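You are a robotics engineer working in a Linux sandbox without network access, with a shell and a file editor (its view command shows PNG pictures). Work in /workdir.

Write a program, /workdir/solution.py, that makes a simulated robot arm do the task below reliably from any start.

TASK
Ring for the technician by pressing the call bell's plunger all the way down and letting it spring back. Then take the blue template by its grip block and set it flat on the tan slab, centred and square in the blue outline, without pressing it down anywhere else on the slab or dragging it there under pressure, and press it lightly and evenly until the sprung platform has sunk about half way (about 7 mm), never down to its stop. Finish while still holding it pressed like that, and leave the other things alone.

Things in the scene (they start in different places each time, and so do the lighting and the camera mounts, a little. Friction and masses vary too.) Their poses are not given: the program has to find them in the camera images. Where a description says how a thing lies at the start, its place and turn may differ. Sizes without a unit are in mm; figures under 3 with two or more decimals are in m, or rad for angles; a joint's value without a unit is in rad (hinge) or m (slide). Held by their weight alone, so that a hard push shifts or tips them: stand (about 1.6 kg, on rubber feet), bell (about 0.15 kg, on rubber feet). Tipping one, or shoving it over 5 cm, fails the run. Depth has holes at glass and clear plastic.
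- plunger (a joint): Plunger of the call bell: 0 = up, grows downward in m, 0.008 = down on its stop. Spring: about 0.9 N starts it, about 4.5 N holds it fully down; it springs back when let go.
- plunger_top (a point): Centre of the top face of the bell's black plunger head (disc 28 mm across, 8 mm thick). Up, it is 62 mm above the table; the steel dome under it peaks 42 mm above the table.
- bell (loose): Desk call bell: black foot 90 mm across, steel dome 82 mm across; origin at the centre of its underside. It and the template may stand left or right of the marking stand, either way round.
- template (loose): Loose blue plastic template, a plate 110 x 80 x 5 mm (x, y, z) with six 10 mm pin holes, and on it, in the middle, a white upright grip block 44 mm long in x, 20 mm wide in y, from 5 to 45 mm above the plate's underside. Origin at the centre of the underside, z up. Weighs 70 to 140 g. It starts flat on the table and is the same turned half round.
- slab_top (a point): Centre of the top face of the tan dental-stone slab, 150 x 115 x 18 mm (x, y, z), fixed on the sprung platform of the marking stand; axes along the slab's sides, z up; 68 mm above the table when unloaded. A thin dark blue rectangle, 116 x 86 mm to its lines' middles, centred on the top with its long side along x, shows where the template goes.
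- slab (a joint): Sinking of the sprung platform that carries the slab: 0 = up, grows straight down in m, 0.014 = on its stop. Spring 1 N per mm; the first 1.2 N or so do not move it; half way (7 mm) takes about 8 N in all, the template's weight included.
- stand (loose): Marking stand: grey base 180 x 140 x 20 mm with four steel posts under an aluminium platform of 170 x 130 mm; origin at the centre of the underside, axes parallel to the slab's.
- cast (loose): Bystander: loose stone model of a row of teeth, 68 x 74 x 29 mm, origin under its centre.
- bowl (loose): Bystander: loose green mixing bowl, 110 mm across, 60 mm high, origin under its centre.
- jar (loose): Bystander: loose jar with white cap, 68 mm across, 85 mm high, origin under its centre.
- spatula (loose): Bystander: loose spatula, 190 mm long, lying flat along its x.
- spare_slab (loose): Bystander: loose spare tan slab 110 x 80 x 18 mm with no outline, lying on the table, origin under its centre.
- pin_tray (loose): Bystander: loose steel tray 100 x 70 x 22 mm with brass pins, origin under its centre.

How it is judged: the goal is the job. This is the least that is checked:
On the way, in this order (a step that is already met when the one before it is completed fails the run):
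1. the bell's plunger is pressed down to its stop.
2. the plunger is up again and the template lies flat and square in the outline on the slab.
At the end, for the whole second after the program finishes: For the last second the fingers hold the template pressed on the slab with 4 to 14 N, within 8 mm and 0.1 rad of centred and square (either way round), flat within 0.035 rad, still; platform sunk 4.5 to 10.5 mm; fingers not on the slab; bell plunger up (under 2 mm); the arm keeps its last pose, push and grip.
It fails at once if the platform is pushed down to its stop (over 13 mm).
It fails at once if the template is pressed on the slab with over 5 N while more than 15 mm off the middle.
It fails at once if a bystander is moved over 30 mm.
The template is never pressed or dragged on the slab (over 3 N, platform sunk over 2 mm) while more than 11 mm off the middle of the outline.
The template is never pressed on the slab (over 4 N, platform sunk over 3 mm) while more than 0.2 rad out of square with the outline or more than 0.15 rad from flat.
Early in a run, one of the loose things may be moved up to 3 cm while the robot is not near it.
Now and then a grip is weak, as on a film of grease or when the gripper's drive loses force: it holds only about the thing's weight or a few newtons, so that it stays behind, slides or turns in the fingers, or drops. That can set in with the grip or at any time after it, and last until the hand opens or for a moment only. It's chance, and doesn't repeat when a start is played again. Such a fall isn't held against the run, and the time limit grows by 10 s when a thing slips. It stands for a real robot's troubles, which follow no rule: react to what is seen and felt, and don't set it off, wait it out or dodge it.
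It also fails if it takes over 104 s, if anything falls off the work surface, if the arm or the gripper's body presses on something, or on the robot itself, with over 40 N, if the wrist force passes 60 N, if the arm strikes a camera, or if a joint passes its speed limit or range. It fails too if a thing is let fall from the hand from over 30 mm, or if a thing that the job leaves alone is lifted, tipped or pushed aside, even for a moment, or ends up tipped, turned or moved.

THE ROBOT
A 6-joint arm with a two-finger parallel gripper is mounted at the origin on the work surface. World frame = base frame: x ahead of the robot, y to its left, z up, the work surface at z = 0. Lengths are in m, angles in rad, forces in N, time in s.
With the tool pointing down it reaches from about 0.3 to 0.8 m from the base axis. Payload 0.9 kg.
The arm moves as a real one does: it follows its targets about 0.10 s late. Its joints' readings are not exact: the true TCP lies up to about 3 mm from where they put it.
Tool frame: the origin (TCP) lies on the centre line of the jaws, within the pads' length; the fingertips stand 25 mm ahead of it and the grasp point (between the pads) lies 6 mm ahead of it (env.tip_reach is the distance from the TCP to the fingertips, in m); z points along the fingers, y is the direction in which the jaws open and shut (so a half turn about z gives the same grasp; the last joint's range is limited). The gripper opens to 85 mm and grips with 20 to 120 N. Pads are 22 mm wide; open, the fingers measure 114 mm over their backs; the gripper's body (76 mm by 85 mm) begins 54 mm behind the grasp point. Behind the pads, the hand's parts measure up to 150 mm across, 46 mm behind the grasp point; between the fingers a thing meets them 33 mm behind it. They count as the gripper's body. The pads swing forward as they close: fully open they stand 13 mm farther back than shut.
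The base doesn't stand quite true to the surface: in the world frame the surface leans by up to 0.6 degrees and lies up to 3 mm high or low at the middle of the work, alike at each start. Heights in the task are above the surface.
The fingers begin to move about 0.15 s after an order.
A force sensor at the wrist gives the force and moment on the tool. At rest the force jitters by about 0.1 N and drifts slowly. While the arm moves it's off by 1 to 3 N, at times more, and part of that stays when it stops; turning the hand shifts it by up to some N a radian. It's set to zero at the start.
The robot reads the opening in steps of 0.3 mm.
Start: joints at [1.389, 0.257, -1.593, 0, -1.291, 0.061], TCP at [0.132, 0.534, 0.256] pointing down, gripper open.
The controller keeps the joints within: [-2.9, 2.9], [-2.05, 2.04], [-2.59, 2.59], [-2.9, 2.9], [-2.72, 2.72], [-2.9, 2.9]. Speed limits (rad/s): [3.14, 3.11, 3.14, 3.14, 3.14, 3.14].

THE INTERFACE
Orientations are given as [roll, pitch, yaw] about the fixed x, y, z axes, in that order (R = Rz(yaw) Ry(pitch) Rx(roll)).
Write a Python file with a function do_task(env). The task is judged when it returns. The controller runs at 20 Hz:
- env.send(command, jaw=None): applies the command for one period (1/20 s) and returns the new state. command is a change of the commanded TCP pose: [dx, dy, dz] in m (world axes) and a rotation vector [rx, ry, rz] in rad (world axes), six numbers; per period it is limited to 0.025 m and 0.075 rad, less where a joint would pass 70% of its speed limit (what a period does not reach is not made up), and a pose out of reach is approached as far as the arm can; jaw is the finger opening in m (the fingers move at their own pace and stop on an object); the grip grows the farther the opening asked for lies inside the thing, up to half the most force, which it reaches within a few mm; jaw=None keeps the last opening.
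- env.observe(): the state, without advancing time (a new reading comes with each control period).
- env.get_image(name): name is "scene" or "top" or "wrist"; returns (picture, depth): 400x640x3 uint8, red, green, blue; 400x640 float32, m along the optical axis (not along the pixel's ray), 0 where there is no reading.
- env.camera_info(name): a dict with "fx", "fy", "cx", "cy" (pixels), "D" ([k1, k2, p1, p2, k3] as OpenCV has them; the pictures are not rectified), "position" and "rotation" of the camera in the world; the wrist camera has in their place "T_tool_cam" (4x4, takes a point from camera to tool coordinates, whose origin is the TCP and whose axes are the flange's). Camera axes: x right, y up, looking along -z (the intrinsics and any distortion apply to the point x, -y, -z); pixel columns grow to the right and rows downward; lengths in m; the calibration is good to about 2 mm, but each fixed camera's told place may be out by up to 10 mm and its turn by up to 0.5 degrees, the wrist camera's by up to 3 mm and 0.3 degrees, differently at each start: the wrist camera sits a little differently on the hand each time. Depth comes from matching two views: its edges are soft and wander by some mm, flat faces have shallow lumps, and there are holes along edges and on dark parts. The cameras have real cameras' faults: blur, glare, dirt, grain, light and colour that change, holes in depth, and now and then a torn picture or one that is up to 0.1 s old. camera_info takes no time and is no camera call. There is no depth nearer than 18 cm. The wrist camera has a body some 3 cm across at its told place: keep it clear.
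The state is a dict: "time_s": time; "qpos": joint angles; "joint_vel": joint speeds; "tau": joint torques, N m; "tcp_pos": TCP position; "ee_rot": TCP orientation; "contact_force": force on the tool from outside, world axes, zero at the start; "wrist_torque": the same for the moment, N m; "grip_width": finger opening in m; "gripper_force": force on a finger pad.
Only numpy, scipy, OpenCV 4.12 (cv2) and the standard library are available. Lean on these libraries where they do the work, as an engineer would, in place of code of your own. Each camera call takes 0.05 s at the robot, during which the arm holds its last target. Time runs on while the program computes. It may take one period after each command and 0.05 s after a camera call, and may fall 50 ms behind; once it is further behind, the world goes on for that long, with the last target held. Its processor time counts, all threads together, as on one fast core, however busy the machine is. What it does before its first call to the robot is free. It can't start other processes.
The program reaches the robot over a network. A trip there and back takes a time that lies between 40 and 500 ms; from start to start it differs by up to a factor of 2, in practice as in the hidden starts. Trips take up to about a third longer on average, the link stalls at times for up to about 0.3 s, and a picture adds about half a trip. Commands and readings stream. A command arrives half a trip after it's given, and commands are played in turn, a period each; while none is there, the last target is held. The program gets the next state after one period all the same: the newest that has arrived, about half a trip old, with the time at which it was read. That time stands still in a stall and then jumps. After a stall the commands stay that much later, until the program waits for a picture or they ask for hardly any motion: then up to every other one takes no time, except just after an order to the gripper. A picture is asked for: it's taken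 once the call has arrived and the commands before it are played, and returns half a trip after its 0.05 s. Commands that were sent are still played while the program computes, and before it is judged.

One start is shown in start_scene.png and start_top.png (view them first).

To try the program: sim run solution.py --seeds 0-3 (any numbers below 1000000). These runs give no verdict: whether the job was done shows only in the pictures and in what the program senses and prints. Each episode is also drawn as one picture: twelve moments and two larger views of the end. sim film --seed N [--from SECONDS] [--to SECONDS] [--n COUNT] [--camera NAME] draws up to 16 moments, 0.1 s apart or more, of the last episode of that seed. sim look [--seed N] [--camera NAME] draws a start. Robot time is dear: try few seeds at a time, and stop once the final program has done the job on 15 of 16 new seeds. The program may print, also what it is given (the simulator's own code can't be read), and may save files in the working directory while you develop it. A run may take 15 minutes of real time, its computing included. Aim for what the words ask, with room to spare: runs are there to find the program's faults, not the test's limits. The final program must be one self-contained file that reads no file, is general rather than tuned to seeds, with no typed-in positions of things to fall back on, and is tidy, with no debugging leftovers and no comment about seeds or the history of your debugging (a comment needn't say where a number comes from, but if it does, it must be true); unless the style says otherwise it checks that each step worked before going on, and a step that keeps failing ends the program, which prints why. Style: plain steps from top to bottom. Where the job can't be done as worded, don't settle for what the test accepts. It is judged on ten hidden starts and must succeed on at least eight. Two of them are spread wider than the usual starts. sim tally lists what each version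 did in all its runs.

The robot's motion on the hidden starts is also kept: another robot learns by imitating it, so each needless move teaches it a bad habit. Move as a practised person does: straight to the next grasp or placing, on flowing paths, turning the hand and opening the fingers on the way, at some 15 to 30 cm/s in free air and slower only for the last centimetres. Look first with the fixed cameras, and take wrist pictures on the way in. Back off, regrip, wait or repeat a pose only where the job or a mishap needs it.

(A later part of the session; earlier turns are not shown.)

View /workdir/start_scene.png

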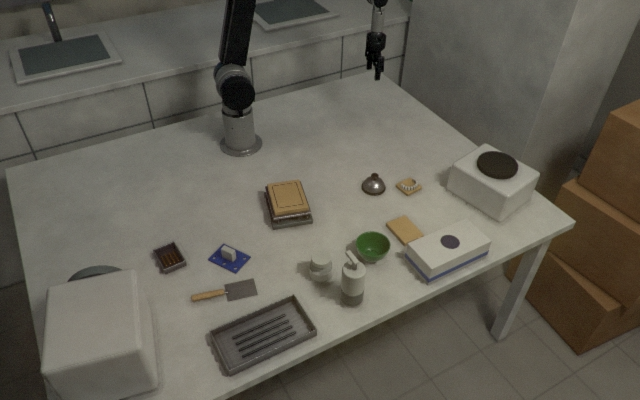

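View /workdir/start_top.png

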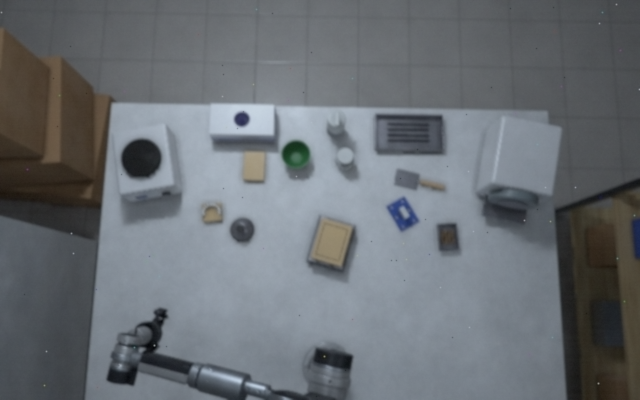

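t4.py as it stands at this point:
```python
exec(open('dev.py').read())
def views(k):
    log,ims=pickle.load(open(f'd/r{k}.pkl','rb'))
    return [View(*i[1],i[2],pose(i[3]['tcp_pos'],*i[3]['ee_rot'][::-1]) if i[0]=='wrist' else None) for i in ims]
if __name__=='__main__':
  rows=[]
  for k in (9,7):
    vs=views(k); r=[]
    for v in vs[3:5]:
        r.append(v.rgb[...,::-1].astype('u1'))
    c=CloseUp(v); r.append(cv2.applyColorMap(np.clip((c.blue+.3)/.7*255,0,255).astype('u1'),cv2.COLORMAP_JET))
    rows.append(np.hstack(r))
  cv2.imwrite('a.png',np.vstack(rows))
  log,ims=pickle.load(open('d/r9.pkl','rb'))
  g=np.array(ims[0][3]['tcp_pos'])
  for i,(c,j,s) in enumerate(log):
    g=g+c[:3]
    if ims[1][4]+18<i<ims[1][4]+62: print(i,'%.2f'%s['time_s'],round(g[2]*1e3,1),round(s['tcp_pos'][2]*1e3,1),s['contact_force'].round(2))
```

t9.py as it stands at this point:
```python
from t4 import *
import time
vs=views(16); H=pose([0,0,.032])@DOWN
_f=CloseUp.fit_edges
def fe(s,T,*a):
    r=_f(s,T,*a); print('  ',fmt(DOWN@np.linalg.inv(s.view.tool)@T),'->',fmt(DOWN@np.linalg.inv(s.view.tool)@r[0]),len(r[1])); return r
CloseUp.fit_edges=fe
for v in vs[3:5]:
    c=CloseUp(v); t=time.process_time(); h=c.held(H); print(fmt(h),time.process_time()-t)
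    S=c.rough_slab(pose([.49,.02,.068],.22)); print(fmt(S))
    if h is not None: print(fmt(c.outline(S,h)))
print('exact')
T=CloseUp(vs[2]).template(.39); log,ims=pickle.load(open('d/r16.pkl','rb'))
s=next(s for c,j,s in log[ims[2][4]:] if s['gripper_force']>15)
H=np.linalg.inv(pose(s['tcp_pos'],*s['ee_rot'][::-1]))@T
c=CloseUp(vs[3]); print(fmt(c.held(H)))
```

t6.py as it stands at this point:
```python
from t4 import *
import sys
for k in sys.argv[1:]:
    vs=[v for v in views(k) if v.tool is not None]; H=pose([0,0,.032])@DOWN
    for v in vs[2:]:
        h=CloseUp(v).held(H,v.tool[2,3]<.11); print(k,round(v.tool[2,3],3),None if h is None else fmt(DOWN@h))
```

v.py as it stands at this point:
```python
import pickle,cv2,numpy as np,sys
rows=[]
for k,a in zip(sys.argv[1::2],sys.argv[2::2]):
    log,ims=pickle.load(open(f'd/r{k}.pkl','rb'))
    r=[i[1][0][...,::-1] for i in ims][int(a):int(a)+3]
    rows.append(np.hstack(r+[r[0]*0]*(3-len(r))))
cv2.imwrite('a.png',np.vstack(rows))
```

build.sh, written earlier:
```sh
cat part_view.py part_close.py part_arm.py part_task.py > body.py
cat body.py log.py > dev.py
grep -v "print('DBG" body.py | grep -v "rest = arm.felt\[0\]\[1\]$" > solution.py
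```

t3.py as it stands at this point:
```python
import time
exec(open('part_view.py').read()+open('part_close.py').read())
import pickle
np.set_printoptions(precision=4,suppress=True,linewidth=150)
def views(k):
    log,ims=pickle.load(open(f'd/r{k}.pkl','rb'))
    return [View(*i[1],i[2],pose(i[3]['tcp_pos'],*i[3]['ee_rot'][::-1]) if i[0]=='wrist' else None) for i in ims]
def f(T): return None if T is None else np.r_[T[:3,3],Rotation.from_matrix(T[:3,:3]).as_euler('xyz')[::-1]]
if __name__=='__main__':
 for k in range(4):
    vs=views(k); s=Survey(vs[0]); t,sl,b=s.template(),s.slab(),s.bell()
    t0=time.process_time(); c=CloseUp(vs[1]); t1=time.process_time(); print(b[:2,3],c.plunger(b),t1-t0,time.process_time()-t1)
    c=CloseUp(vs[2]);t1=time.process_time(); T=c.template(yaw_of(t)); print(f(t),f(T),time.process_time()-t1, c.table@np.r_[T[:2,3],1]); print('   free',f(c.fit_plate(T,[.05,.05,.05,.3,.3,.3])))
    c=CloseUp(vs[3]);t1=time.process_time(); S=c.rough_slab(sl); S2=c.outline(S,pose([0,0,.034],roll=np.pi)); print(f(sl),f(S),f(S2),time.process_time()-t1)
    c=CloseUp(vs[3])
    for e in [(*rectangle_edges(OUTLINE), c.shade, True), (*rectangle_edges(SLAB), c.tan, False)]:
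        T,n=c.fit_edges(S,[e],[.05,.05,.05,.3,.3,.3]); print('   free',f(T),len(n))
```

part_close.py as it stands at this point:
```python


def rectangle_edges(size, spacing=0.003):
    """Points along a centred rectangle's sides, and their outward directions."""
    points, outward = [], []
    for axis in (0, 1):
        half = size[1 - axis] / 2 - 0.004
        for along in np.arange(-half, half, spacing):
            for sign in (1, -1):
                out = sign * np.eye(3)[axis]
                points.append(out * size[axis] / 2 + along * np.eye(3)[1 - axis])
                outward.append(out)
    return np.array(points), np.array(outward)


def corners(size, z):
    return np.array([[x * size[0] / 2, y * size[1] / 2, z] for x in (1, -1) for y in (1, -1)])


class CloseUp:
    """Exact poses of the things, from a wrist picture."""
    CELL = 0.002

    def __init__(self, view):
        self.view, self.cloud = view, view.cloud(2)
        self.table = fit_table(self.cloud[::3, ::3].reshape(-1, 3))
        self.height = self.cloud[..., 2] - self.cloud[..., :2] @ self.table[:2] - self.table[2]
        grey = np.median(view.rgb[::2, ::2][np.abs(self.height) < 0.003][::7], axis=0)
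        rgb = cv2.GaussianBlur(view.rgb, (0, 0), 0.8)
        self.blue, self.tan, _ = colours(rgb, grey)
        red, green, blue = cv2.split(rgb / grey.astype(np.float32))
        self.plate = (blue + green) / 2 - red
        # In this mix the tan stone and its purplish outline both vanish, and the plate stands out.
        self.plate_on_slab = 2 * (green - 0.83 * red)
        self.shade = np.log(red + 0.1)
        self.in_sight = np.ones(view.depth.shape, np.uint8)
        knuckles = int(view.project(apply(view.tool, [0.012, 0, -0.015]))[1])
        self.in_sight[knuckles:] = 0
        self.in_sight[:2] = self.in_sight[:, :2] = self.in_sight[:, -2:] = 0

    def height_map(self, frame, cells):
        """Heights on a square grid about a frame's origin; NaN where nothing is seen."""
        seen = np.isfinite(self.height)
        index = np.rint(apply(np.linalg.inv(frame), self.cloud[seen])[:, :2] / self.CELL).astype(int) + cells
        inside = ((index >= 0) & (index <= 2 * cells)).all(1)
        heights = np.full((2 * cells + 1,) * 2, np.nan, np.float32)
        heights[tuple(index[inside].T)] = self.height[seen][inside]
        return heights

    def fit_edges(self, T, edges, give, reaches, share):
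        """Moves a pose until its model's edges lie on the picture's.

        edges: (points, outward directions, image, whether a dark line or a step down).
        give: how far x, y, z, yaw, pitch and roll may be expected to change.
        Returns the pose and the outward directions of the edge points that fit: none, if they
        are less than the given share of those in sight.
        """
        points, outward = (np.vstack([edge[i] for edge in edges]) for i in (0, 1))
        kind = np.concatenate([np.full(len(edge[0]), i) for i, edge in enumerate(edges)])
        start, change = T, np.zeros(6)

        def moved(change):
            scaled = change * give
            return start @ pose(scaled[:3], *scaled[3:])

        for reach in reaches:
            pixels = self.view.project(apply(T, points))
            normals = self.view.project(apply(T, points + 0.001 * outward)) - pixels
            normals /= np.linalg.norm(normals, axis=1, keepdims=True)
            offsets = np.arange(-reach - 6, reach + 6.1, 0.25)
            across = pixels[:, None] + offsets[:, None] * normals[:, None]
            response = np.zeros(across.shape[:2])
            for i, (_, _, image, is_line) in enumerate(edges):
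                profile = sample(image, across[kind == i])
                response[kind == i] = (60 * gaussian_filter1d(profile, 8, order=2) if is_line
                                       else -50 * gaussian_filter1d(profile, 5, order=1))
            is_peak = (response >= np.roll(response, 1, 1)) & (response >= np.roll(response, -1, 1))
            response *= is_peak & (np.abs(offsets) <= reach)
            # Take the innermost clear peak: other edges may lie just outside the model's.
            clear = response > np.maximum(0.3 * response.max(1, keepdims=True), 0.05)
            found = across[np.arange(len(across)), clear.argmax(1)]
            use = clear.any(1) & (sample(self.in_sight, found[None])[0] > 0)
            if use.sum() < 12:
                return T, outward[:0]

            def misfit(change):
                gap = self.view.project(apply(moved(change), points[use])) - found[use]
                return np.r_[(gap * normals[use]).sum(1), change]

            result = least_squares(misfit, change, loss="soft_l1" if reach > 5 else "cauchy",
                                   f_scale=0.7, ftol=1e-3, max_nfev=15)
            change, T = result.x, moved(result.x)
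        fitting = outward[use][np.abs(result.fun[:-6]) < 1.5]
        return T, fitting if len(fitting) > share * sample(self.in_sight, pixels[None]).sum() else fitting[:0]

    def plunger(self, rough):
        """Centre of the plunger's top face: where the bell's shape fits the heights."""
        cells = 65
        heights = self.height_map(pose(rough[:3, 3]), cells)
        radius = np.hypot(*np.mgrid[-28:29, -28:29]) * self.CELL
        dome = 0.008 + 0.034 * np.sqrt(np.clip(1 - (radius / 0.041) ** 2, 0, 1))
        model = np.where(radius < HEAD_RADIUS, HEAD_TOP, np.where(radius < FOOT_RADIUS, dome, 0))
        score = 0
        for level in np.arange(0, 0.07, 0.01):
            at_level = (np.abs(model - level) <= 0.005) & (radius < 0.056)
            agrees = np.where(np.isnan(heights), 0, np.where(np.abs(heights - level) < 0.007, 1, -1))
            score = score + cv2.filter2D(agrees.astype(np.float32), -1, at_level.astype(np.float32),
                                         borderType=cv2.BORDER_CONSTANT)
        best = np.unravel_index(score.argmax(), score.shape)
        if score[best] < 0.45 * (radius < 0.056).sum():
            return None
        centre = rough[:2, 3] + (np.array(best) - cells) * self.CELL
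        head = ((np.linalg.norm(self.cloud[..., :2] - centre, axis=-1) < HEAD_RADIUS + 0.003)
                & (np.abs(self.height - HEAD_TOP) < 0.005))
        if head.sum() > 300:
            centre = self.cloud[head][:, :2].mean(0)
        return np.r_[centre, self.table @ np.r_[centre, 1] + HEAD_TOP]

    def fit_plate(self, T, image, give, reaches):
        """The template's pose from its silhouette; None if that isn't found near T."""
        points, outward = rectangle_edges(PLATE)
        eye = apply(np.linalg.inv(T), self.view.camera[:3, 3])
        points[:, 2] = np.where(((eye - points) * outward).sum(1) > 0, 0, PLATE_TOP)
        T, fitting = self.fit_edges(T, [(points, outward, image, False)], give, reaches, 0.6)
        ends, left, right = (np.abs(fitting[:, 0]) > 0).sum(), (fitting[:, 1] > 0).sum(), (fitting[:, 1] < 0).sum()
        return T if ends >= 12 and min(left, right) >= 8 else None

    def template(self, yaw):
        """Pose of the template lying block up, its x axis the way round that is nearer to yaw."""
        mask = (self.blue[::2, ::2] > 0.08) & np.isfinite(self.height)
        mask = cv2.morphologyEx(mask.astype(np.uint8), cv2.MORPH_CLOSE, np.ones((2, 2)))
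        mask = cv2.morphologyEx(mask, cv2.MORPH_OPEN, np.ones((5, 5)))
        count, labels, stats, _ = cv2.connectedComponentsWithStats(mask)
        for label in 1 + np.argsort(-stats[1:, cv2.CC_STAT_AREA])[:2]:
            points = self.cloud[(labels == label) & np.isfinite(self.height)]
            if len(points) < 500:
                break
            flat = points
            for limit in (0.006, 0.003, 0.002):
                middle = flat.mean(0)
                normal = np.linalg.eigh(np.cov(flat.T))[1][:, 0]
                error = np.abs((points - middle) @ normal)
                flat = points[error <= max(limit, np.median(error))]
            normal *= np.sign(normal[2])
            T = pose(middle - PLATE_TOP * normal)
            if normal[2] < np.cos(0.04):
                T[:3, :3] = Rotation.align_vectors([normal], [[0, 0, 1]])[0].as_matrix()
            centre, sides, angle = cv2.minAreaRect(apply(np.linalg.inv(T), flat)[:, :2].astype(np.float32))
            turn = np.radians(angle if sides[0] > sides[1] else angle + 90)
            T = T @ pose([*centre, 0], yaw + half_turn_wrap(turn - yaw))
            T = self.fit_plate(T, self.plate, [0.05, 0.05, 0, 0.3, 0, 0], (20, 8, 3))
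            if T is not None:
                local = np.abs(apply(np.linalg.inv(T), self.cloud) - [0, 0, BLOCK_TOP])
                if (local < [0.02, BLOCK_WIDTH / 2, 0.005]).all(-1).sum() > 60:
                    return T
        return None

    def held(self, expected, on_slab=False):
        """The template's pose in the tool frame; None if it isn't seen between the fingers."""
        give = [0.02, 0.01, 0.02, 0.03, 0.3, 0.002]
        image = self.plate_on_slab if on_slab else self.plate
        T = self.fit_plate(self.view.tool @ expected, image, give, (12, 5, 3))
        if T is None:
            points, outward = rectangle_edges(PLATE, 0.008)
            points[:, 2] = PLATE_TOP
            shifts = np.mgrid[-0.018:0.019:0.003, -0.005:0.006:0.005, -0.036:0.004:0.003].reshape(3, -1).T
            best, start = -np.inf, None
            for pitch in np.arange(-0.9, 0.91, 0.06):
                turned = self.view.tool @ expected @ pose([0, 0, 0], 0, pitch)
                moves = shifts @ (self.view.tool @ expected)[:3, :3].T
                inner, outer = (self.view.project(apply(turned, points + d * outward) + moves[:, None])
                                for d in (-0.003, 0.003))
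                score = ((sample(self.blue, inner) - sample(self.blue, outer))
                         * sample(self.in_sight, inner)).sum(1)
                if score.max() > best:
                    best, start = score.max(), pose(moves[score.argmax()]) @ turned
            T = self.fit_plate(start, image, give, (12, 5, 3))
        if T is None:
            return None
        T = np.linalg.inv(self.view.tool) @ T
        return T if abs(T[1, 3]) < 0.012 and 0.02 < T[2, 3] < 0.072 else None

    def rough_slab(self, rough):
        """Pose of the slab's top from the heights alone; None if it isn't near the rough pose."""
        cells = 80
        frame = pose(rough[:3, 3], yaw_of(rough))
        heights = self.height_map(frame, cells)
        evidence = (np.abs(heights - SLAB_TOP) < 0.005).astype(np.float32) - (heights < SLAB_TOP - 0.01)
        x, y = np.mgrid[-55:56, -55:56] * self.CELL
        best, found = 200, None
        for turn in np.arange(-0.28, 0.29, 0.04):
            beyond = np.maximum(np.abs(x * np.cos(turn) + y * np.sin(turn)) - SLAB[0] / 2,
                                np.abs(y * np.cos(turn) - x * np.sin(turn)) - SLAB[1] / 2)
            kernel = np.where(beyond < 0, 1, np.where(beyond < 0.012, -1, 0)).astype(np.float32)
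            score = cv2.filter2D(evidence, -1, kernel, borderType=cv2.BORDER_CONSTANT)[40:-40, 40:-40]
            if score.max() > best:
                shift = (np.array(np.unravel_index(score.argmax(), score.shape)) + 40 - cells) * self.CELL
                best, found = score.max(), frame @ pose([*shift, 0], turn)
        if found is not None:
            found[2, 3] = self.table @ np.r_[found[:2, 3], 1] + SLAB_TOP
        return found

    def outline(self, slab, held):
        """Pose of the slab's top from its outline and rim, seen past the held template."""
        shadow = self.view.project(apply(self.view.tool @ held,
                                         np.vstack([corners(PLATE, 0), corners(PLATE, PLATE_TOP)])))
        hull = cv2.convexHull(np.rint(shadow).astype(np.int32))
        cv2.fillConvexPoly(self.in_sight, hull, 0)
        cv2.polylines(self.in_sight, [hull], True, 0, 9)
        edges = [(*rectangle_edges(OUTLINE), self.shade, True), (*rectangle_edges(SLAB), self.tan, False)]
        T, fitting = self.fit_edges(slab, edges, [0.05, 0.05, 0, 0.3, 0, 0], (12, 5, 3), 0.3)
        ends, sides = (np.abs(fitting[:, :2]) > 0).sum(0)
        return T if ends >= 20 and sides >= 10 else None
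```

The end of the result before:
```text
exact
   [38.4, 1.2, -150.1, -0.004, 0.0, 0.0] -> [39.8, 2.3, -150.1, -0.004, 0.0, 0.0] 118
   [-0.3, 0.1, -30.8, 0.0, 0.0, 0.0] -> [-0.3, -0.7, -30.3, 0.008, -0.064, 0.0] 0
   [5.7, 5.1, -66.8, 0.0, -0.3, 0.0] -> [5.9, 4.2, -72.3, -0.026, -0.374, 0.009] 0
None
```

```bash
cd /workdir; python3 - <<'E'
s=open('part_close.py').read()
a=s.index("    def held("); b=s.index("    def rough_slab")
s=s[:a]+'''    def slipped_poses(self, T):
        """The likeliest poses of a template that has slid and turned between the pads from T."""
        points, outward = rectangle_edges(PLATE, 0.01)
        points[:, 2] = PLATE_TOP
        is_blue = cv2.blur((self.blue > 0.06).astype(np.float32), (7, 7))
        shifts = np.mgrid[-0.021:0.022:0.003, 0:1, -0.036:0.007:0.003].reshape(3, -1).T @ T[:3, :3].T
        options = []
        for pitch in np.arange(-0.9, 0.91, 0.1):
            turned = T @ pose([0, 0, 0], 0, pitch)
            inner, outer = (self.view.project(apply(turned, points + d * outward) + shifts[:, None])
                            for d in (-0.0025, 0.0025))
            seen = sample(self.in_sight, inner)
            score = ((sample(is_blue, inner) - sample(is_blue, outer)) * seen).sum(1) / (seen.sum(1) + 2)
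            options.append((score.max(), pose(shifts[score.argmax()]) @ turned))
        return [option[1] for option in sorted(options, key=lambda option: -option[0])[:4]]

    def held(self, expected, on_slab=False):
        """The template's pose in the tool frame; None if it isn't seen between the fingers."""
        image = self.plate_on_slab if on_slab else self.plate

        def fit(starts):
            for start in starts:
                T = self.fit_plate(start, image, [0.02, 0.01, 0.02, 0.03, 0.3, 0.002], (16, 8, 3))
                if T is not None:
                    T = np.linalg.inv(self.view.tool) @ T
                    if abs(T[1, 3]) < 0.012 and 0.015 < T[2, 3] < 0.072:
                        return T
            return None

        start = self.view.tool @ expected
        T = fit([start])
        return fit(self.slipped_poses(start)) if T is None else T

'''+s[b:]
open('part_close.py','w').write(s)
E
sh build.sh; cat > t9.py <<'E'
from t4 import *
import time
rng=np.random.default_rng(0)
for k,i,on in [(16,3,0),(12,3,0),(12,4,1),(13,3,0),(17,3,0),(17,5,1)]:
    c=CloseUp(views(k)[i]); H=c.held(pose([0,0,.032])@DOWN,on); ok=no=bad=0; t=time.process_time()
    for j in range(30):
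        E=pose([rng.uniform(-.015,.015),rng.uniform(-.003,.003),-rng.uniform(0,.03)])@H@pose([0,0,0],0,rng.uniform(-.6,.6))
        # the search frame is level in real use
        E=pose(E[:3,3])@DOWN if j%2 else E
        h=c.held(E,on)
        if h is None: no+=1
        elif np.abs(h-H)[:3,3].max()<.0015 and np.abs(h-H)[:3,:3].max()<.02: ok+=1
        else: bad+=1; print('   bad',fmt(np.linalg.inv(H)@h))
    print(k,fmt(DOWN@H),ok,no,bad,(time.process_time()-t)/30)
E
OMP_NUM_THREADS=1 python3 t9.py; python3 t6.py 4 5 6 7 8 9 | awk '{print}' | tail -15
```

```text
   bad [1.2, 0.0, 1.1, -0.001, 0.027, -0.0]
   bad [-0.1, 0.0, 0.9, -0.0, 0.022, -0.0]
   bad [18.2, -0.0, -0.0, -0.004, 0.01, -0.001]
   bad [1.3, 0.0, 1.2, 0.0, 0.027, 0.001]
   bad [1.2, 0.0, 1.4, -0.0, 0.032, 0.0]
   bad [-0.1, 0.0, 1.1, -0.0, 0.029, -0.0]
   bad [1.2, 0.0, 1.1, -0.0, 0.026, 0.0]
   bad [18.2, -0.0, -0.1, -0.004, 0.008, -0.001]
16 [4.8, 1.2, -46.3, 0.001, -0.162, 0.0] 22 0 8 0.045188717066666675
12 [-1.2, -0.4, -32.8, -0.004, 0.006, -0.0] 30 0 0 0.04562819343333334
   bad [17.8, 0.0, 0.1, -0.003, 0.008, 0.0]
   bad [4.5, 0.0, 0.1, -0.0, 0.003, -0.0]
   bad [17.8, 0.0, -0.0, -0.003, 0.005, 0.0]
   bad [17.8, 0.0, -0.0, -0.003, 0.005, 0.0]
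   bad [4.5, 0.0, 0.1, -0.0, 0.004, -0.0]
   bad [0.9, -0.6, 6.0, -0.0, 0.003, 0.0]
12 [-1.4, -0.5, -33.2, -0.004, 0.005, -0.0] 24 0 6 0.040948103500000006
13 [-1.8, -0.1, -31.7, -0.003, 0.014, -0.0] 30 0 0 0.04498125630000001
17 [-1.7, -0.9, -30.5, -0.001, 0.01, -0.0] 30 0 0 0.03963918576666667
   bad [4.5, 0.0, -0.0, -0.001, 0.0, -0.0]
   bad [1.2, -0.6, 5.8, 0.001, -0.005, -0.0]
   bad [2.2, -0.2, -0.3, -0.005, -0.154, 0.0]
   bad [2.3, -0.2, -0.1, -0.007, -0.161, 0.003]
   bad [5.9, -0.2, 0.4, -0.007, -0.156, 0.0]
   bad [5.5, -0.6, 5.8, -0.001, -0.004, -0.0]
17 [-4.2, -0.7, -30.5, 0.002, 0.001, -0.0] 24 0 6 0.04049322680000002
8 0.117 [-0.2, -0.1, -30.5, -0.007, 0.007, 0.0]
9 0.166 [-1.0, -0.4, -32.7, -0.004, 0.005, -0.0]
9 0.097 [-1.1, -0.5, -32.9, -0.003, 0.006, -0.0]
9 0.101 [-0.8, 2.3, -30.0, -0.003, 0.0, -0.0]
9 0.116 [-0.2, -0.3, -31.7, -0.002, -0.003, 0.0]
9 0.096 [-0.4, -0.4, -31.4, -0.004, 0.006, -0.0]
9 0.1 None
9 0.186 None
9 0.166 [-1.2, -0.4, -32.9, -0.002, 0.004, -0.0]
9 0.097 [-1.2, -0.5, -33.1, -0.001, -0.001, 0.0]
9 0.104 [-1.1, -1.6, -32.4, -0.004, 0.011, 0.0]
9 0.117 [0.4, -0.4, -31.8, -0.002, -0.002, -0.0]
9 0.096 [0.2, -0.5, -31.4, -0.001, 0.006, -0.0]
9 0.102 [0.4, 2.3, -30.5, -0.003, 0.001, 0.0]
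9 0.116 [0.9, -0.4, -31.7, -0.0, -0.003, 0.0]
```

```bash
cd /workdir; python3 - <<'E'
s=open('part_close.py').read()
s=s.replace("give, reaches, share):","give, reaches):")
s=s.replace('''        Returns the pose and the outward directions of the edge points that fit: none, if they
        are less than the given share of those in sight.
''','''        Returns the pose and, for the sides +x, -x, +y, -y, how many points fit and are in sight.
''')
s=s.replace("keepdims=True), 0.05)","keepdims=True), 0.15)")
s=s.replace("return T, outward[:0]","return T, np.zeros(4), np.zeros(4)")
a=s.index("        fitting = outward[use]"); b=s.index("    def plunger")
s=s[:a]+'''        side = np.c_[outward[:, 0] > 0, outward[:, 0] < 0, outward[:, 1] > 0, outward[:, 1] < 0]
        return (T, side[use][np.abs(result.fun[:-6]) < 1.5].sum(0),
                side[sample(self.in_sight, pixels[None])[0] > 0].sum(0))

'''+s[b:]
a=s.index("        T, fitting = self.fit_edges(T, [(points"); b=s.index("    def template(self, yaw")
s=s[:a]+'''        T, fitting, in_sight = self.fit_edges(T, [(points, outward, image, False)], give, reaches)
        sides_fit = fitting[2:].min() >= 8 and fitting.sum() > 0.65 * in_sight.sum()
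        return T if sides_fit and fitting[:2].max() >= 16 else None

'''+s[b:]
a=s.index("        T, fitting = self.fit_edges(slab")
s=s[:a]+'''        T, fitting, _ = self.fit_edges(slab, edges, [0.05, 0.05, 0, 0.3, 0, 0], (12, 5, 3))
        return T if fitting[:2].sum() >= 20 and fitting[2:].sum() >= 10 else None
'''
open('part_close.py','w').write(s)
E
sh build.sh; OMP_NUM_THREADS=1 python3 t9.py
cat > t10.py <<'E'
from t4 import *
import sys
_f=CloseUp.fit_edges
def fe(s,T,*a):
    r=_f(s,T,*a); print(r[1],r[2],end=' | '); return r
CloseUp.fit_edges=fe
for k in sys.argv[1:]:
    vs=views(k); s=Survey(vs[0]); t,sl=s.template(),s.slab()
    print(k,end=' '); CloseUp(vs[2]).template(0); c=CloseUp(vs[3]); H=c.held(pose([0,0,.032])@DOWN); S=c.outline(c.rough_slab(sl),H)
    c=CloseUp(vs[4]); H=c.held(H,True); S[2,3]-=.007; c.outline(S,H); print()
E
python3 t10.py 4 5 6 7 8 9 10 11 12 13 17
```

```text
   bad [-0.1, 0.0, 0.9, 0.001, 0.023, -0.0]
   bad [-0.1, 0.0, 1.0, 0.0, 0.028, -0.0]
   bad [-0.1, 0.0, 1.0, 0.0, 0.027, -0.0]
   bad [-0.1, 0.0, 1.2, 0.0, 0.032, 0.0]
   bad [-0.1, 0.0, 0.8, 0.0, 0.023, -0.0]
   bad [18.2, -0.0, -0.1, -0.004, 0.007, -0.001]
   bad [-0.1, 0.0, 0.9, 0.001, 0.023, 0.0]
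   bad [1.3, 0.0, 1.5, 0.0, 0.035, 0.0]
   bad [-0.1, 0.0, 1.2, 0.0, 0.03, 0.0]
   bad [-0.1, 0.0, 0.8, 0.001, 0.021, -0.0]
   bad [1.2, -0.0, 1.6, 0.0, 0.037, 0.0]
   bad [-0.1, 0.0, 1.3, 0.0, 0.036, 0.0]
   bad [1.3, -0.0, 0.8, 0.001, 0.021, 0.001]
   bad [-0.1, -0.0, 0.8, 0.0, 0.02, -0.0]
   bad [18.2, -0.0, -0.2, -0.004, 0.008, -0.001]
16 [4.8, 1.2, -46.5, 0.0, -0.166, 0.0] 15 0 15 0.04547913863333333
12 [-1.2, -0.4, -32.9, -0.004, 0.002, -0.0] 30 0 0 0.04743457843333334
12 [-1.3, -0.5, -33.2, -0.004, 0.004, -0.0] 30 0 0 0.046469798399999984
13 [-1.8, -0.1, -31.7, -0.003, 0.014, -0.0] 30 0 0 0.047720113400000014
   bad [19.0, -0.0, -0.1, 0.006, -0.018, 0.001]
17 [-1.7, -0.9, -30.5, -0.001, 0.01, -0.0] 29 0 1 0.04879116219999998
17 [-4.2, -0.7, -30.4, 0.002, 0.002, -0.0] 30 0 0 0.047938519933333354
4 [25 25 34 34] [25 25 34 34] | [25  0 21 22] [25  0 21 22] | [62  0 55  7] [62  0 55 21] | [25  0 21 21] [25  0 21 21] | [62  0 27 29] [62  0 30 30] | 
5 [25 25 34 34] [25 25 34 34] | [25  0 22 22] [25  0 22 22] | [62  0  0 48] [62  1 23 56] | [25  0 22 22] [25  0 22 22] | [62  0 31 31] [62  0 31 31] | 
6 [25 25 34 34] [25 25 34 34] | [25  0 21 21] [25  0 21 21] | [62  0 60 20] [62  2 60 30] | [25  0 21 20] [25  0 21 21] | [62  0 29  0] [62  0 29 30] | 
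7 [25 21 34 34] [25 25 34 34] | [25  0 21 21] [25  0 21 21] | [62  4 84 26] [62  4 84 26] | [25  0 21 21] [25  0 21 21] | [36  0 50 20] [36  0 51 29] | 
8 [25 25 34 34] [25 25 34 34] | [25  0 21 21] [25  0 21 21] | [62  4 79 16] [62  4 82 17] | [25  0 21 21] [25  0 21 21] | [62  0 51  0] [62  0 49 29] | 
9 [25 25 34 34] [25 25 34 34] | [25  0 21 20] [25  0 21 21] | [62  2 58 13] [62  2 58 26] | [25  0 21 20] [25  0 21 21] | [50  0 52 27] [62  0 53 29] | 
10 [25 21 34 34] [25 25 34 34] | [25  0 21 21] [25  0 21 21] | [62  4 84 26] [62  4 84 26] | [25  0 21 21] [25  0 21 21] | [51  0 52  0] [59  0 52 29] | 
11 [25 25 34 34] [25 25 34 34] | [25  0 21 21] [25  0 21 21] | [62  0 60 15] [62  2 60 30] | [25  0 21 21] [25  0 21 21] | [62  0 30  0] [62  0 30 30] | 
12 [25 25 34 34] [25 25 34 34] | [25  0 21 20] [25  0 21 21] | [62  0 58 17] [62  2 58 26] | [25  0 21 20] [25  0 21 21] | [62  0 50 12] [62  0 49 29] | 
13 [25 25 34 34] [25 25 34 34] | [25  0 21 21] [25  0 21 21] | [62  4 82 16] [62  4 82 17] | [25  0 21 21] [25  0 21 21] | [62  0 48  0] [62  0 40 29] | 
17 [25 25 34 34] [25 25 34 34] | [25  0 20 21] [25  0 20 21] | [62  0 50 15] [62  0 50 18] | [25  0 20 20] [25  0 20 20] | [39  0 45  0] [62  0 36 28] |
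```

```bash
cd /workdir; python3 - <<'E'
s=open('part_close.py').read()
s=s.replace('''                response[kind == i] = (60 * gaussian_filter1d(profile, 8, order=2) if is_line
                                       else -50 * gaussian_filter1d(profile, 5, order=1))
''','''                if is_line:
                    response[kind == i] = 60 * gaussian_filter1d(profile, 8, order=2)
                else:
                    filled = np.roll(profile, 24, 1) > 0.04
                    response[kind == i] = -50 * gaussian_filter1d(profile, 5, order=1) * filled
''')
open('part_close.py','w').write(s)
E
sh build.sh; OMP_NUM_THREADS=1 python3 t9.py | grep -v "0.0[23]"; python3 t10.py 4 8 9 13
mk(){ (cat dev.py; echo "MODE='$1';ARG=$2"; cat inj.py) > inj_$1.py; }
mk turn 0.25;  sim run inj_turn.py --seeds 8; mk turn -0.4;  sim run inj_turn.py --seeds 10;  sim run dev.py --seeds 100-107
```

```text
16 [4.8, 1.2, -46.4, 0.001, -0.165, 0.0] 17 0 13 0.04689319903333334
   bad [0.9, -0.3, 2.0, 0.009, 0.041, 0.003]
12 [-1.2, -0.4, -32.9, -0.004, 0.002, -0.0] 29 0 1 0.04695573546666666
   bad [0.4, -0.2, 1.8, 0.001, -0.007, 0.0]
12 [-1.3, -0.5, -33.2, -0.004, 0.004, -0.0] 29 0 1 0.04551296236666668
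13 [-1.8, -0.1, -31.7, -0.003, 0.014, -0.0] 30 0 0 0.04383456669999998
17 [-1.7, -0.9, -30.5, -0.001, 0.01, -0.0] 30 0 0 0.043807105700000015
17 [-4.2, -0.7, -30.4, 0.002, 0.002, -0.0] 30 0 0 0.04588769859999999
4 [25 25 34 34] [25 25 34 34] | [25  0 21 22] [25  0 21 22] | [62  0 55  7] [62  0 55 21] | [25  0 21 21] [25  0 21 21] | [62  0 27 29] [62  0 30 30] | 
8 [25 25 34 34] [25 25 34 34] | [25  0 21 21] [25  0 21 21] | [62  4 79 16] [62  4 82 17] | [25  0 21 21] [25  0 21 21] | [62  0 51  0] [62  0 49 29] | 
9 [25 25 34 34] [25 25 34 34] | [25  0 21 20] [25  0 21 21] | [62  2 58 13] [62  2 58 26] | [25  0 21 20] [25  0 21 21] | [50  0 52 27] [62  0 53 29] | 
13 [25 25 34 34] [25 25 34 34] | [25  0 21 21] [25  0 21 21] | [62  4 82 16] [62  4 82 17] | [25  0 21 21] [25  0 21 21] | [62  0 48  0] [62  0 40 29] | 
seed 8: ran (30.37 s, 0.31 s of it while the program computed)
  peaks (forces smoothed over 0.04 s; joint_speed as a share of its limit): {'wrist_N': 12.79, 'joint_speed': 0.25}
  printed:
    DBG rising [[1.1, 3.7], [7.3, -0.0]] peak 10.9
    DBG height_error 0.9
    DBG template [533.7, -139.5, 5.6, 0.392, 0.0, 0.0] 9.1083
    DBG grasp [-0.5 -0.9 -0.2  0.2 -0.1 -0.3  0.1 10.4] 61.47967457771301
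    DBG slip [9.1, 1.1, -12.6, -0.003, -0.273, -0.0] 59.95702564716339 0.018816
    DBG slip [1.3, 3.0, 0.7, 0.005, -0.005, 0.0] 60.75610041618347 0.019403999999999998
    DBG slip [-3.0, -0.1, 0.0, -0.003, 0.007, 0.0] 9.941572958487086 0.019992
    DBG final [-2.6, -0.4, -8.4, -0.002, -0.006, 0.002] True F 8.3 free 0.62 rest -0.85 geo 9.2
    DBG slip [0.2, 1.9, 1.0, -0.001, -0.009, -0.0] 60.74680209159851 0.019403999999999998
    DBG slip [-0.5, -0.3, -1.2, -0.003, 0.004, 0.0] 61.7077374458313 0.019403999999999998
    DBG final [0.2, -0.1, -7.2, -0.004, -0.006, 0.0] True F 8.6 free -0.94 rest -0.91 geo 6.5
    Holding the template 0.3 mm off centre with 8.6 N.
    saved 18 t 28.8833
seed 8 drawn, picture: /workdir/pics/film_35_8.png
1 run
seed 10: ran (23.27 s, 0.34 s of it while the program computed)
  peaks (forces smoothed over 0.04 s; joint_speed as a share of its limit): {'wrist_N': 21.98, 'joint_speed': 0.44}
  printed:
    DBG rising [[0.7, 3.4], [4.3, 1.5], [8.8, -0.8]] peak 11.6
    DBG height_error -1.2
    DBG template [576.9, 202.0, 2.4, 0.433, 0.0, 0.0] 9.8333
    DBG grasp [-0.9 -0.5  0.5  0.4 -0.3 -0.5 -0.2  1.8] 60.76681852340698
    DBG slip [-15.3, 2.5, -10.8, 0.001, 0.362, 0.0] 59.88808572292328 0.01911
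    DBG slip [-0.4, 3.5, -0.6, 0.007, 0.002, 0.0] 60.67655324935913 0.019403999999999998
    DBG slip [-0.4, 0.0, 0.5, -0.003, 0.005, 0.0] 61.76791548728943 0.019403999999999998
    DBG final [-0.0, 0.7, -6.2, 0.002, 0.008, 0.003] True F 8.5 free -1.29 rest -1.30 geo 6.9
    Holding the template 0.7 mm off centre with 8.5 N.
    saved 19 t 21.8417
seed 10 drawn, picture: /workdir/pics/film_36_10.png
1 run
seed 100: ran (20.47 s, 0.22 s of it while the program computed)
  peaks (forces smoothed over 0.04 s; joint_speed as a share of its limit): {'wrist_N': 8.98, 'joint_speed': 0.43}
  printed:
    DBG rising [[1.2, 3.2], [4.7, 0.6], [11.0, -1.1]] peak 8.5
    DBG height_error 2.2
    DBG template [469.5, -171.8, 6.7, 1.748, 0.0, 0.0] 10.2167
    DBG grasp [-0.1 -0.3 -0.5 -0.3  0.3 -0.2 -0.4  4.1] 59.663681387901306
    DBG slip [-0.9, 0.4, -1.2, -0.004, -0.007, -0.0] 59.273402094841 0.019403999999999998
    DBG slip [-0.3, 0.1, 0.4, 0.003, 0.009, 0.0] 60.408607721328735 0.019403999999999998
    DBG final [0.5, 1.7, -7.4, 0.002, 0.002, 0.0] True F 8.7 free -1.24 rest -1.02 geo 8.2
    Holding the template 1.8 mm off centre with 8.7 N.
    saved 21 t 18.95
seed 101: ran (20.55 s, 0.22 s of it while the program computed)
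  peaks (forces smoothed over 0.04 s; joint_speed as a share of its limit): {'wrist_N': 10.14, 'joint_speed': 0.24}
  printed:
    DBG rising [[0.9, 3.6], [1.4, 2.8], [2.8, 1.8]] peak 9.4
    DBG height_error 2.0
    DBG template [453.9, 173.6, 6.3, 0.22, 0.0, 0.0] 11.4917
    DBG grasp [-0.6  0.3 -0.2 -0.4 -0.3 -0.4 -0.4 10.3] 60.754019021987915
    DBG slip [-1.5, 0.5, -1.2, 0.006, -0.004, 0.0] 59.416362047195435 0.019403999999999998
    DBG slip [-0.4, -0.0, 0.0, -0.002, 0.009, 0.0] 60.570716857910156 0.019403999999999998
    DBG final [0.3, -0.3, -8.5, -0.001, 0.004, -0.0] True F 8.5 free -1.08 rest -1.09 geo 8.7
    Holding the template 0.5 mm off centre with 8.5 N.
    saved 22 t 19.075
seed 102: ran (17.81 s, 0.22 s of it while the program computed)
  peaks (forces smoothed over 0.04 s; joint_speed as a share of its limit): {'wrist_N': 15.26, 'joint_speed': 0.24}
  printed:
    DBG rising [[0.9, 3.4], [5.0, 0.5], [9.9, -1.2]] peak 14.7
    DBG height_error -3.2
    DBG template [539.8, 150.6, 1.0, 0.437, 0.0, 0.0] 9.375
    DBG grasp [-0.4 -0.4  0.  -0.1 -0.9 -0.6 -0.  15.7] 62.733553647994995
    DBG slip [0.0, 1.5, 0.5, 0.006, -0.006, 0.0] 60.05539298057556 0.019403999999999998
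    DBG slip [-0.4, -0.1, 0.3, 0.002, 0.005, 0.0] 60.99445581436157 0.019403999999999998
    DBG final [-0.1, 0.6, -5.8, 0.003, -0.002, 0.0] True F 8.2 free -1.00 rest -0.90 geo 6.4
    Holding the template 0.6 mm off centre with 8.2 N.
    saved 20 t 16.3667
seed 103: ran (21.32 s, 0.3 s of it while the program computed)
  peaks (forces smoothed over 0.04 s; joint_speed as a share of its limit): {'wrist_N': 9.14, 'joint_speed': 0.42}
  printed:
    DBG rising [[0.6, 3.5], [2.8, 2.5], [10.6, -0.9]] peak 7.9
    DBG height_error 0.8
    DBG template [540.9, -149.4, 5.7, 1.895, 0.0, 0.0] 8.15
    DBG grasp [-0.5 -0.5 -0.9 -0.3 -0.6 -1.  -0.6 19.3] 25.393372178077698
    DBG lost 10.45 [ 0.5388 -0.1487  0.0809]
    DBG template [539.8, -149.2, 5.9, 1.895, 0.0, 0.0] 11.9917
    DBG grasp [ 0.  -0.  -0.1 -0.5 -0.8 -0.8 -0.2  9.1] 61.588332653045654
    DBG slip [-0.9, -1.4, -1.1, 0.001, -0.003, 0.0] 60.293580293655396 0.019403999999999998
    DBG slip [-0.3, -0.0, 0.3, -0.001, 0.014, -0.0] 61.37634515762329 0.019403999999999998
    DBG final [0.3, -0.1, -6.7, 0.002, 0.009, -0.0] True F 8.2 free -1.10 rest -1.04 geo 7.2
    Holding the template 0.3 mm off centre with 8.2 N.
    saved 23 t 19.875
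seed 104: ran (21.76 s, 0.3 s of it while the program computed)
  peaks (forces smoothed over 0.04 s; joint_speed as a share of its limit): {'wrist_N': 9.61, 'joint_speed': 0.2}
  printed:
    DBG rising [[0.8, 3.7], [5.0, 1.1]] peak 8.8
    DBG height_error 1.2
    DBG template [420.4, -299.8, 7.1, -0.748, 0.0, 0.0] 9.8333
    DBG grasp [-0.4 -0.5 -0.1  0.   0.  -0.6 -0.6 13.3] 62.06429600715637
    DBG slip [-0.6, 1.4, -0.6, 0.004, -0.039, 0.0] 59.77786839008331 0.019403999999999998
    DBG slip [0.1, -0.3, -0.9, 0.002, -0.011, 0.0] 60.89954750063043 0.019403999999999998
    DBG slip [-0.3, 0.1, 0.3, -0.004, 0.019, -0.0] 61.717572041116 0.019403999999999998
    DBG final [-0.5, 1.7, -6.5, -0.015, -0.001, -0.0] True F 8.6 free -1.11 rest -1.20 geo 7.9
    Holding the template 1.8 mm off centre with 8.6 N.
    saved 25 t 20.3167
seed 105: ran (19.7 s, 0.23 s of it while the program computed)
  peaks (forces smoothed over 0.04 s; joint_speed as a share of its limit): {'wrist_N': 11.05, 'joint_speed': 0.24}
  printed:
    DBG rising [[2.2, 2.0], [5.7, 0.6]] peak 11.2
    DBG height_error 0.2
    DBG template [515.2, 162.8, 4.4, 0.997, 0.0, 0.0] 10.825
    DBG grasp [-0.2 -0.1  0.3 -0.4 -0.6 -0.6  1.5 16.8] 24.72328931093216
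    DBG slip [-0.7, -1.9, -0.1, 0.006, -0.004, -0.0] 59.84777212142944 0.019403999999999998
    DBG slip [-0.4, 0.0, 0.4, 0.0, 0.006, -0.0] 60.658425092697144 0.019403999999999998
    DBG final [-0.4, 1.8, -6.5, -0.002, 0.001, -0.001] True F 8.7 free -1.42 rest -1.05 geo 7.2
    Holding the template 1.8 mm off centre with 8.7 N.
    saved 24 t 18.2333
seed 106: ran (27.6 s, 0.28 s of it while the program computed)
  peaks (forces smoothed over 0.04 s; joint_speed as a share of its limit): {'wrist_N': 9.58, 'joint_speed': 0.18}
  printed:
    DBG rising [[1.5, 3.0], [6.8, -0.1]] peak 10.0
    DBG height_error 1.0
    DBG template [387.4, -369.4, 6.5, -0.807, 0.0, 0.0] 10.1167
    DBG grasp [-0.4 -0.4 -0.3  0.1 -0.  -0.3 -0.8 18.4] 24.675925970077515
    DBG slip [-0.7, 0.1, -1.8, -0.001, -0.021, -0.0] 60.365567207336426 0.01911
    DBG slip [0.2, 0.1, -4.7, 0.0, 0.007, -0.0] 61.713842153549194 0.01911
    DBG final [2.2, 1.2, -6.4, 0.002, 0.002, 0.0] True F 6.9 free 0.75 rest -0.72 geo 1.7
    DBG slip [0.3, -0.6, 0.1, -0.004, -0.006, 0.0] 11.783683151006699 0.019992
    DBG slip [0.7, 0.1, 1.6, -0.004, 0.001, -0.0] 60.760899782180786 0.019403999999999998
    DBG slip [-0.7, -0.8, -1.5, 0.003, -0.001, -0.0] 61.600531339645386 0.019403999999999998
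    DBG final [0.1, -0.8, -6.5, 0.002, -0.003, 0.0] True F 8.2 free -0.77 rest -0.71 geo 5.0
    Holding the template 0.8 mm off centre with 8.2 N.
    saved 26 t 26.15
seed 107: ran (18.51 s, 0.24 s of it while the program computed)
  peaks (forces smoothed over 0.04 s; joint_speed as a share of its limit): {'wrist_N': 12.93, 'joint_speed': 0.25}
  printed:
    DBG rising [[0.3, 3.8], [1.3, 3.5], [4.2, 1.4], [11.9, -0.7]] peak 13.1
    DBG height_error -0.3
    DBG template [551.6, 138.5, 3.9, 0.973, 0.0, 0.0] 9.925
    DBG grasp [-0.9 -0.4 -0.3 -0.2 -0.6 -0.5 -0.4 13.9] 62.42501735687256
    DBG slip [-1.5, -0.2, -1.0, 0.003, -0.008, 0.0] 60.00979542732239 0.019403999999999998
    DBG slip [-0.4, 0.0, 0.1, -0.002, 0.01, 0.0] 60.98840117454529 0.019403999999999998
    DBG final [0.6, 0.1, -7.6, -0.003, 0.001, 0.0] True F 8.5 free -0.87 rest -0.71 geo 8.2
    Holding the template 0.6 mm off centre with 8.5 N.
    saved 27 t 17.0417
seed 100 drawn, picture: /workdir/pics/film_44_100.png
seed 101 drawn, picture: /workdir/pics/film_44_101.png
seed 102 drawn, picture: /workdir/pics/film_44_102.png
seed 103 drawn, picture: /workdir/pics/film_44_103.png
seed 104 drawn, picture: /workdir/pics/film_44_104.png
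seed 105 drawn, picture: /workdir/pics/film_44_105.png
seed 106 drawn, picture: /workdir/pics/film_44_106.png
seed 107 drawn, picture: /workdir/pics/film_44_107.png
8 run
```

```bash
cd /workdir; cat > t11.py <<'E'
import pickle,numpy as np,sys
for k in sys.argv[1:]:
  log,ims=pickle.load(open(f'd/r{k}.pkl','rb')); print('==',k,[(i[4],round(i[3]['time_s'],1)) for i in ims])
  g=np.array(ims[0][3]['tcp_pos']); last=None
  for i,(c,j,s) in enumerate(log):
    g=g+c[:3]
    key=(j,round(s['grip_width'],4) if s['grip_width']<.021 else 1,round(s['gripper_force']/5))
    if i>ims[2][4] and key!=last: print(i,'%.2f cmd %.1f z %.1f jaw %s w %.1f gf %.1f Fz %.1f'%(s['time_s'],g[2]*1e3,s['tcp_pos'][2]*1e3,j,s['grip_width']*1e3,s['gripper_force'],s['contact_force'][2]))
    last=key
E
python3 t11.py 23 25 26 18; python3 v.py 25 3 26 3
```

View /workdir/a.png

```text
== 23 [(0, 0.3), (51, 3.5), (134, 8.2), (199, 12.0), (285, 16.8), (335, 19.8)]
151 9.11 cmd 42.1 z 82.9 jaw 0.017 w 44.1 gf 0.0 Fz -0.4
162 9.66 cmd 36.2 z 36.7 jaw 0.017 w 19.7 gf 25.4 Fz 19.3
163 9.71 cmd 37.0 z 36.7 jaw 0.017 w 19.4 gf 61.6 Fz 9.2
168 9.94 cmd 63.1 z 36.6 jaw 0.017 w 19.7 gf 24.4 Fz -1.1
169 9.99 cmd 72.8 z 36.6 jaw 0.017 w 20.0 gf 4.8 Fz -0.3
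173 10.19 cmd 122.5 z 39.0 jaw 0.017 w 20.0 gf 2.5 Fz -1.0
178 10.45 cmd 157.7 z 80.9 jaw 0.017 w 17.6 gf 0.0 Fz -1.3
179 10.50 cmd 160.9 z 93.4 jaw 0.017 w 17.1 gf 0.0 Fz -1.4
182 10.66 cmd 164.4 z 132.1 jaw 0.044 w 17.1 gf 0.0 Fz 1.2
191 11.11 cmd 182.8 z 164.8 jaw 0.044 w 21.8 gf 0.0 Fz -0.1
220 13.09 cmd 42.4 z 86.8 jaw 0.017 w 44.1 gf 0.0 Fz 0.0
232 13.65 cmd 36.4 z 36.9 jaw 0.017 w 20.6 gf 0.0 Fz -0.2
233 13.74 cmd 36.4 z 37.0 jaw 0.017 w 19.4 gf 61.6 Fz 9.1
== 25 [(0, 0.3), (41, 3.0), (167, 9.8), (246, 14.2), (277, 16.4), (300, 18.0), (334, 20.2)]
186 10.83 cmd 43.2 z 86.3 jaw 0.017 w 44.1 gf 0.0 Fz 0.0
198 11.43 cmd 37.2 z 37.7 jaw 0.017 w 19.4 gf 62.1 Fz 13.3
266 15.41 cmd 106.5 z 117.6 jaw 0.032 w 19.4 gf 59.8 Fz -1.1
275 15.85 cmd 106.5 z 107.9 jaw 0.032 w 21.8 gf 0.0 Fz 0.1
278 16.52 cmd 105.8 z 106.8 jaw 0.017 w 32.0 gf 0.0 Fz 0.1
289 17.03 cmd 104.2 z 102.6 jaw 0.017 w 19.4 gf 60.9 Fz 1.2
== 26 [(0, 0.3), (53, 3.8), (170, 10.1), (256, 14.9), (298, 17.6), (322, 19.4), (345, 21.0), (363, 22.4), (384, 24.0), (416, 26.1)]
187 11.04 cmd 43.2 z 97.1 jaw 0.017 w 44.1 gf 0.0 Fz 0.1
199 11.65 cmd 36.9 z 37.4 jaw 0.017 w 19.7 gf 24.7 Fz 18.4
200 11.69 cmd 37.6 z 37.4 jaw 0.017 w 19.4 gf 61.1 Fz 9.9
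256 15.07 cmd 164.7 z 165.7 jaw 0.017 w 19.1 gf 60.4 Fz -0.7
311 18.36 cmd 112.5 z 109.9 jaw 0.032 w 19.1 gf 61.3 Fz 1.8
320 18.82 cmd 112.5 z 113.5 jaw 0.032 w 23.8 gf 0.0 Fz 0.4
323 19.52 cmd 109.7 z 113.4 jaw 0.017 w 32.0 gf 0.0 Fz 0.2
333 20.02 cmd 103.6 z 105.4 jaw 0.017 w 20.0 gf 2.2 Fz 1.7
334 20.06 cmd 103.6 z 104.2 jaw 0.017 w 19.4 gf 61.2 Fz 1.9
339 20.27 cmd 114.9 z 103.8 jaw 0.017 w 19.7 gf 42.4 Fz 2.7
340 20.34 cmd 115.6 z 103.8 jaw 0.017 w 20.0 gf 13.5 Fz 1.5
341 20.39 cmd 115.6 z 103.8 jaw 0.017 w 20.0 gf 12.3 Fz 1.5
353 21.49 cmd 105.6 z 115.9 jaw 0.032 w 20.0 gf 11.8 Fz -0.9
361 21.88 cmd 105.6 z 107.0 jaw 0.032 w 20.3 gf 0.0 Fz -0.0
362 21.94 cmd 105.6 z 106.8 jaw 0.032 w 28.2 gf 0.0 Fz 0.3
363 22.50 cmd 105.1 z 106.0 jaw 0.017 w 32.0 gf 0.0 Fz 0.2
373 23.00 cmd 103.6 z 103.7 jaw 0.017 w 19.4 gf 61.1 Fz 1.4
== 18 [(0, 0.4), (50, 3.7), (146, 9.1), (248, 14.8), (282, 17.2), (317, 19.6), (365, 22.6), (390, 24.6), (413, 26.4), (449, 28.8)]
165 10.10 cmd 42.4 z 96.6 jaw 0.017 w 44.1 gf 0.0 Fz -0.9
178 10.76 cmd 36.1 z 36.3 jaw 0.017 w 20.6 gf 0.2 Fz 0.1
179 10.81 cmd 36.1 z 36.4 jaw 0.017 w 19.4 gf 61.5 Fz 10.4
180 10.86 cmd 36.1 z 36.4 jaw 0.028 w 19.4 gf 61.6 Fz 9.8
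190 11.37 cmd 45.1 z 36.2 jaw 0.028 w 21.8 gf 0.0 Fz -1.4
197 11.71 cmd 50.5 z 36.3 jaw 0.017 w 27.9 gf 0.0 Fz -0.2
209 12.32 cmd 56.5 z 48.9 jaw 0.017 w 20.9 gf 0.0 Fz 1.3
210 12.36 cmd 57.5 z 49.1 jaw 0.017 w 18.8 gf 60.0 Fz 0.6
268 15.97 cmd 118.8 z 135.8 jaw 0.032 w 18.8 gf 60.0 Fz -0.3
279 16.51 cmd 118.8 z 119.8 jaw 0.032 w 19.4 gf 31.7 Fz 0.6
280 16.56 cmd 118.8 z 119.8 jaw 0.032 w 26.2 gf 0.0 Fz 1.5
293 17.87 cmd 105.3 z 115.0 jaw 0.017 w 32.0 gf 0.0 Fz 0.7
306 18.52 cmd 103.8 z 103.6 jaw 0.017 w 19.4 gf 61.2 Fz -0.2
318 19.73 cmd 113.6 z 116.5 jaw 0.017 w 19.7 gf 16.4 Fz -0.9
319 19.78 cmd 110.8 z 116.6 jaw 0.017 w 20.0 gf 10.7 Fz -0.9
322 19.93 cmd 106.0 z 116.6 jaw 0.017 w 20.0 gf 7.5 Fz -0.5
325 20.10 cmd 106.9 z 116.7 jaw 0.017 w 20.0 gf 9.2 Fz 0.2
326 20.14 cmd 106.0 z 116.7 jaw 0.017 w 19.7 gf 9.7 Fz 1.0
332 20.43 cmd 105.6 z 107.3 jaw 0.017 w 19.7 gf 13.2 Fz 0.9
333 20.50 cmd 104.7 z 106.9 jaw 0.017 w 20.0 gf 11.3 Fz 0.9
377 23.36 cmd 104.5 z 98.5 jaw 0.017 w 20.0 gf 7.3 Fz 4.4
378 23.41 cmd 104.5 z 100.2 jaw 0.032 w 20.0 gf 6.5 Fz 3.2
380 23.51 cmd 104.5 z 102.1 jaw 0.032 w 20.0 gf 8.3 Fz 0.7
388 23.91 cmd 104.5 z 105.5 jaw 0.032 w 25.9 gf 0.0 Fz 0.0
390 24.62 cmd 104.2 z 104.8 jaw 0.017 w 32.0 gf 0.0 Fz -0.0
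401 25.18 cmd 103.8 z 104.2 jaw 0.017 w 20.0 gf 2.0 Fz 1.6
402 25.20 cmd 103.8 z 104.2 jaw 0.017 w 19.4 gf 60.5 Fz -0.4
```

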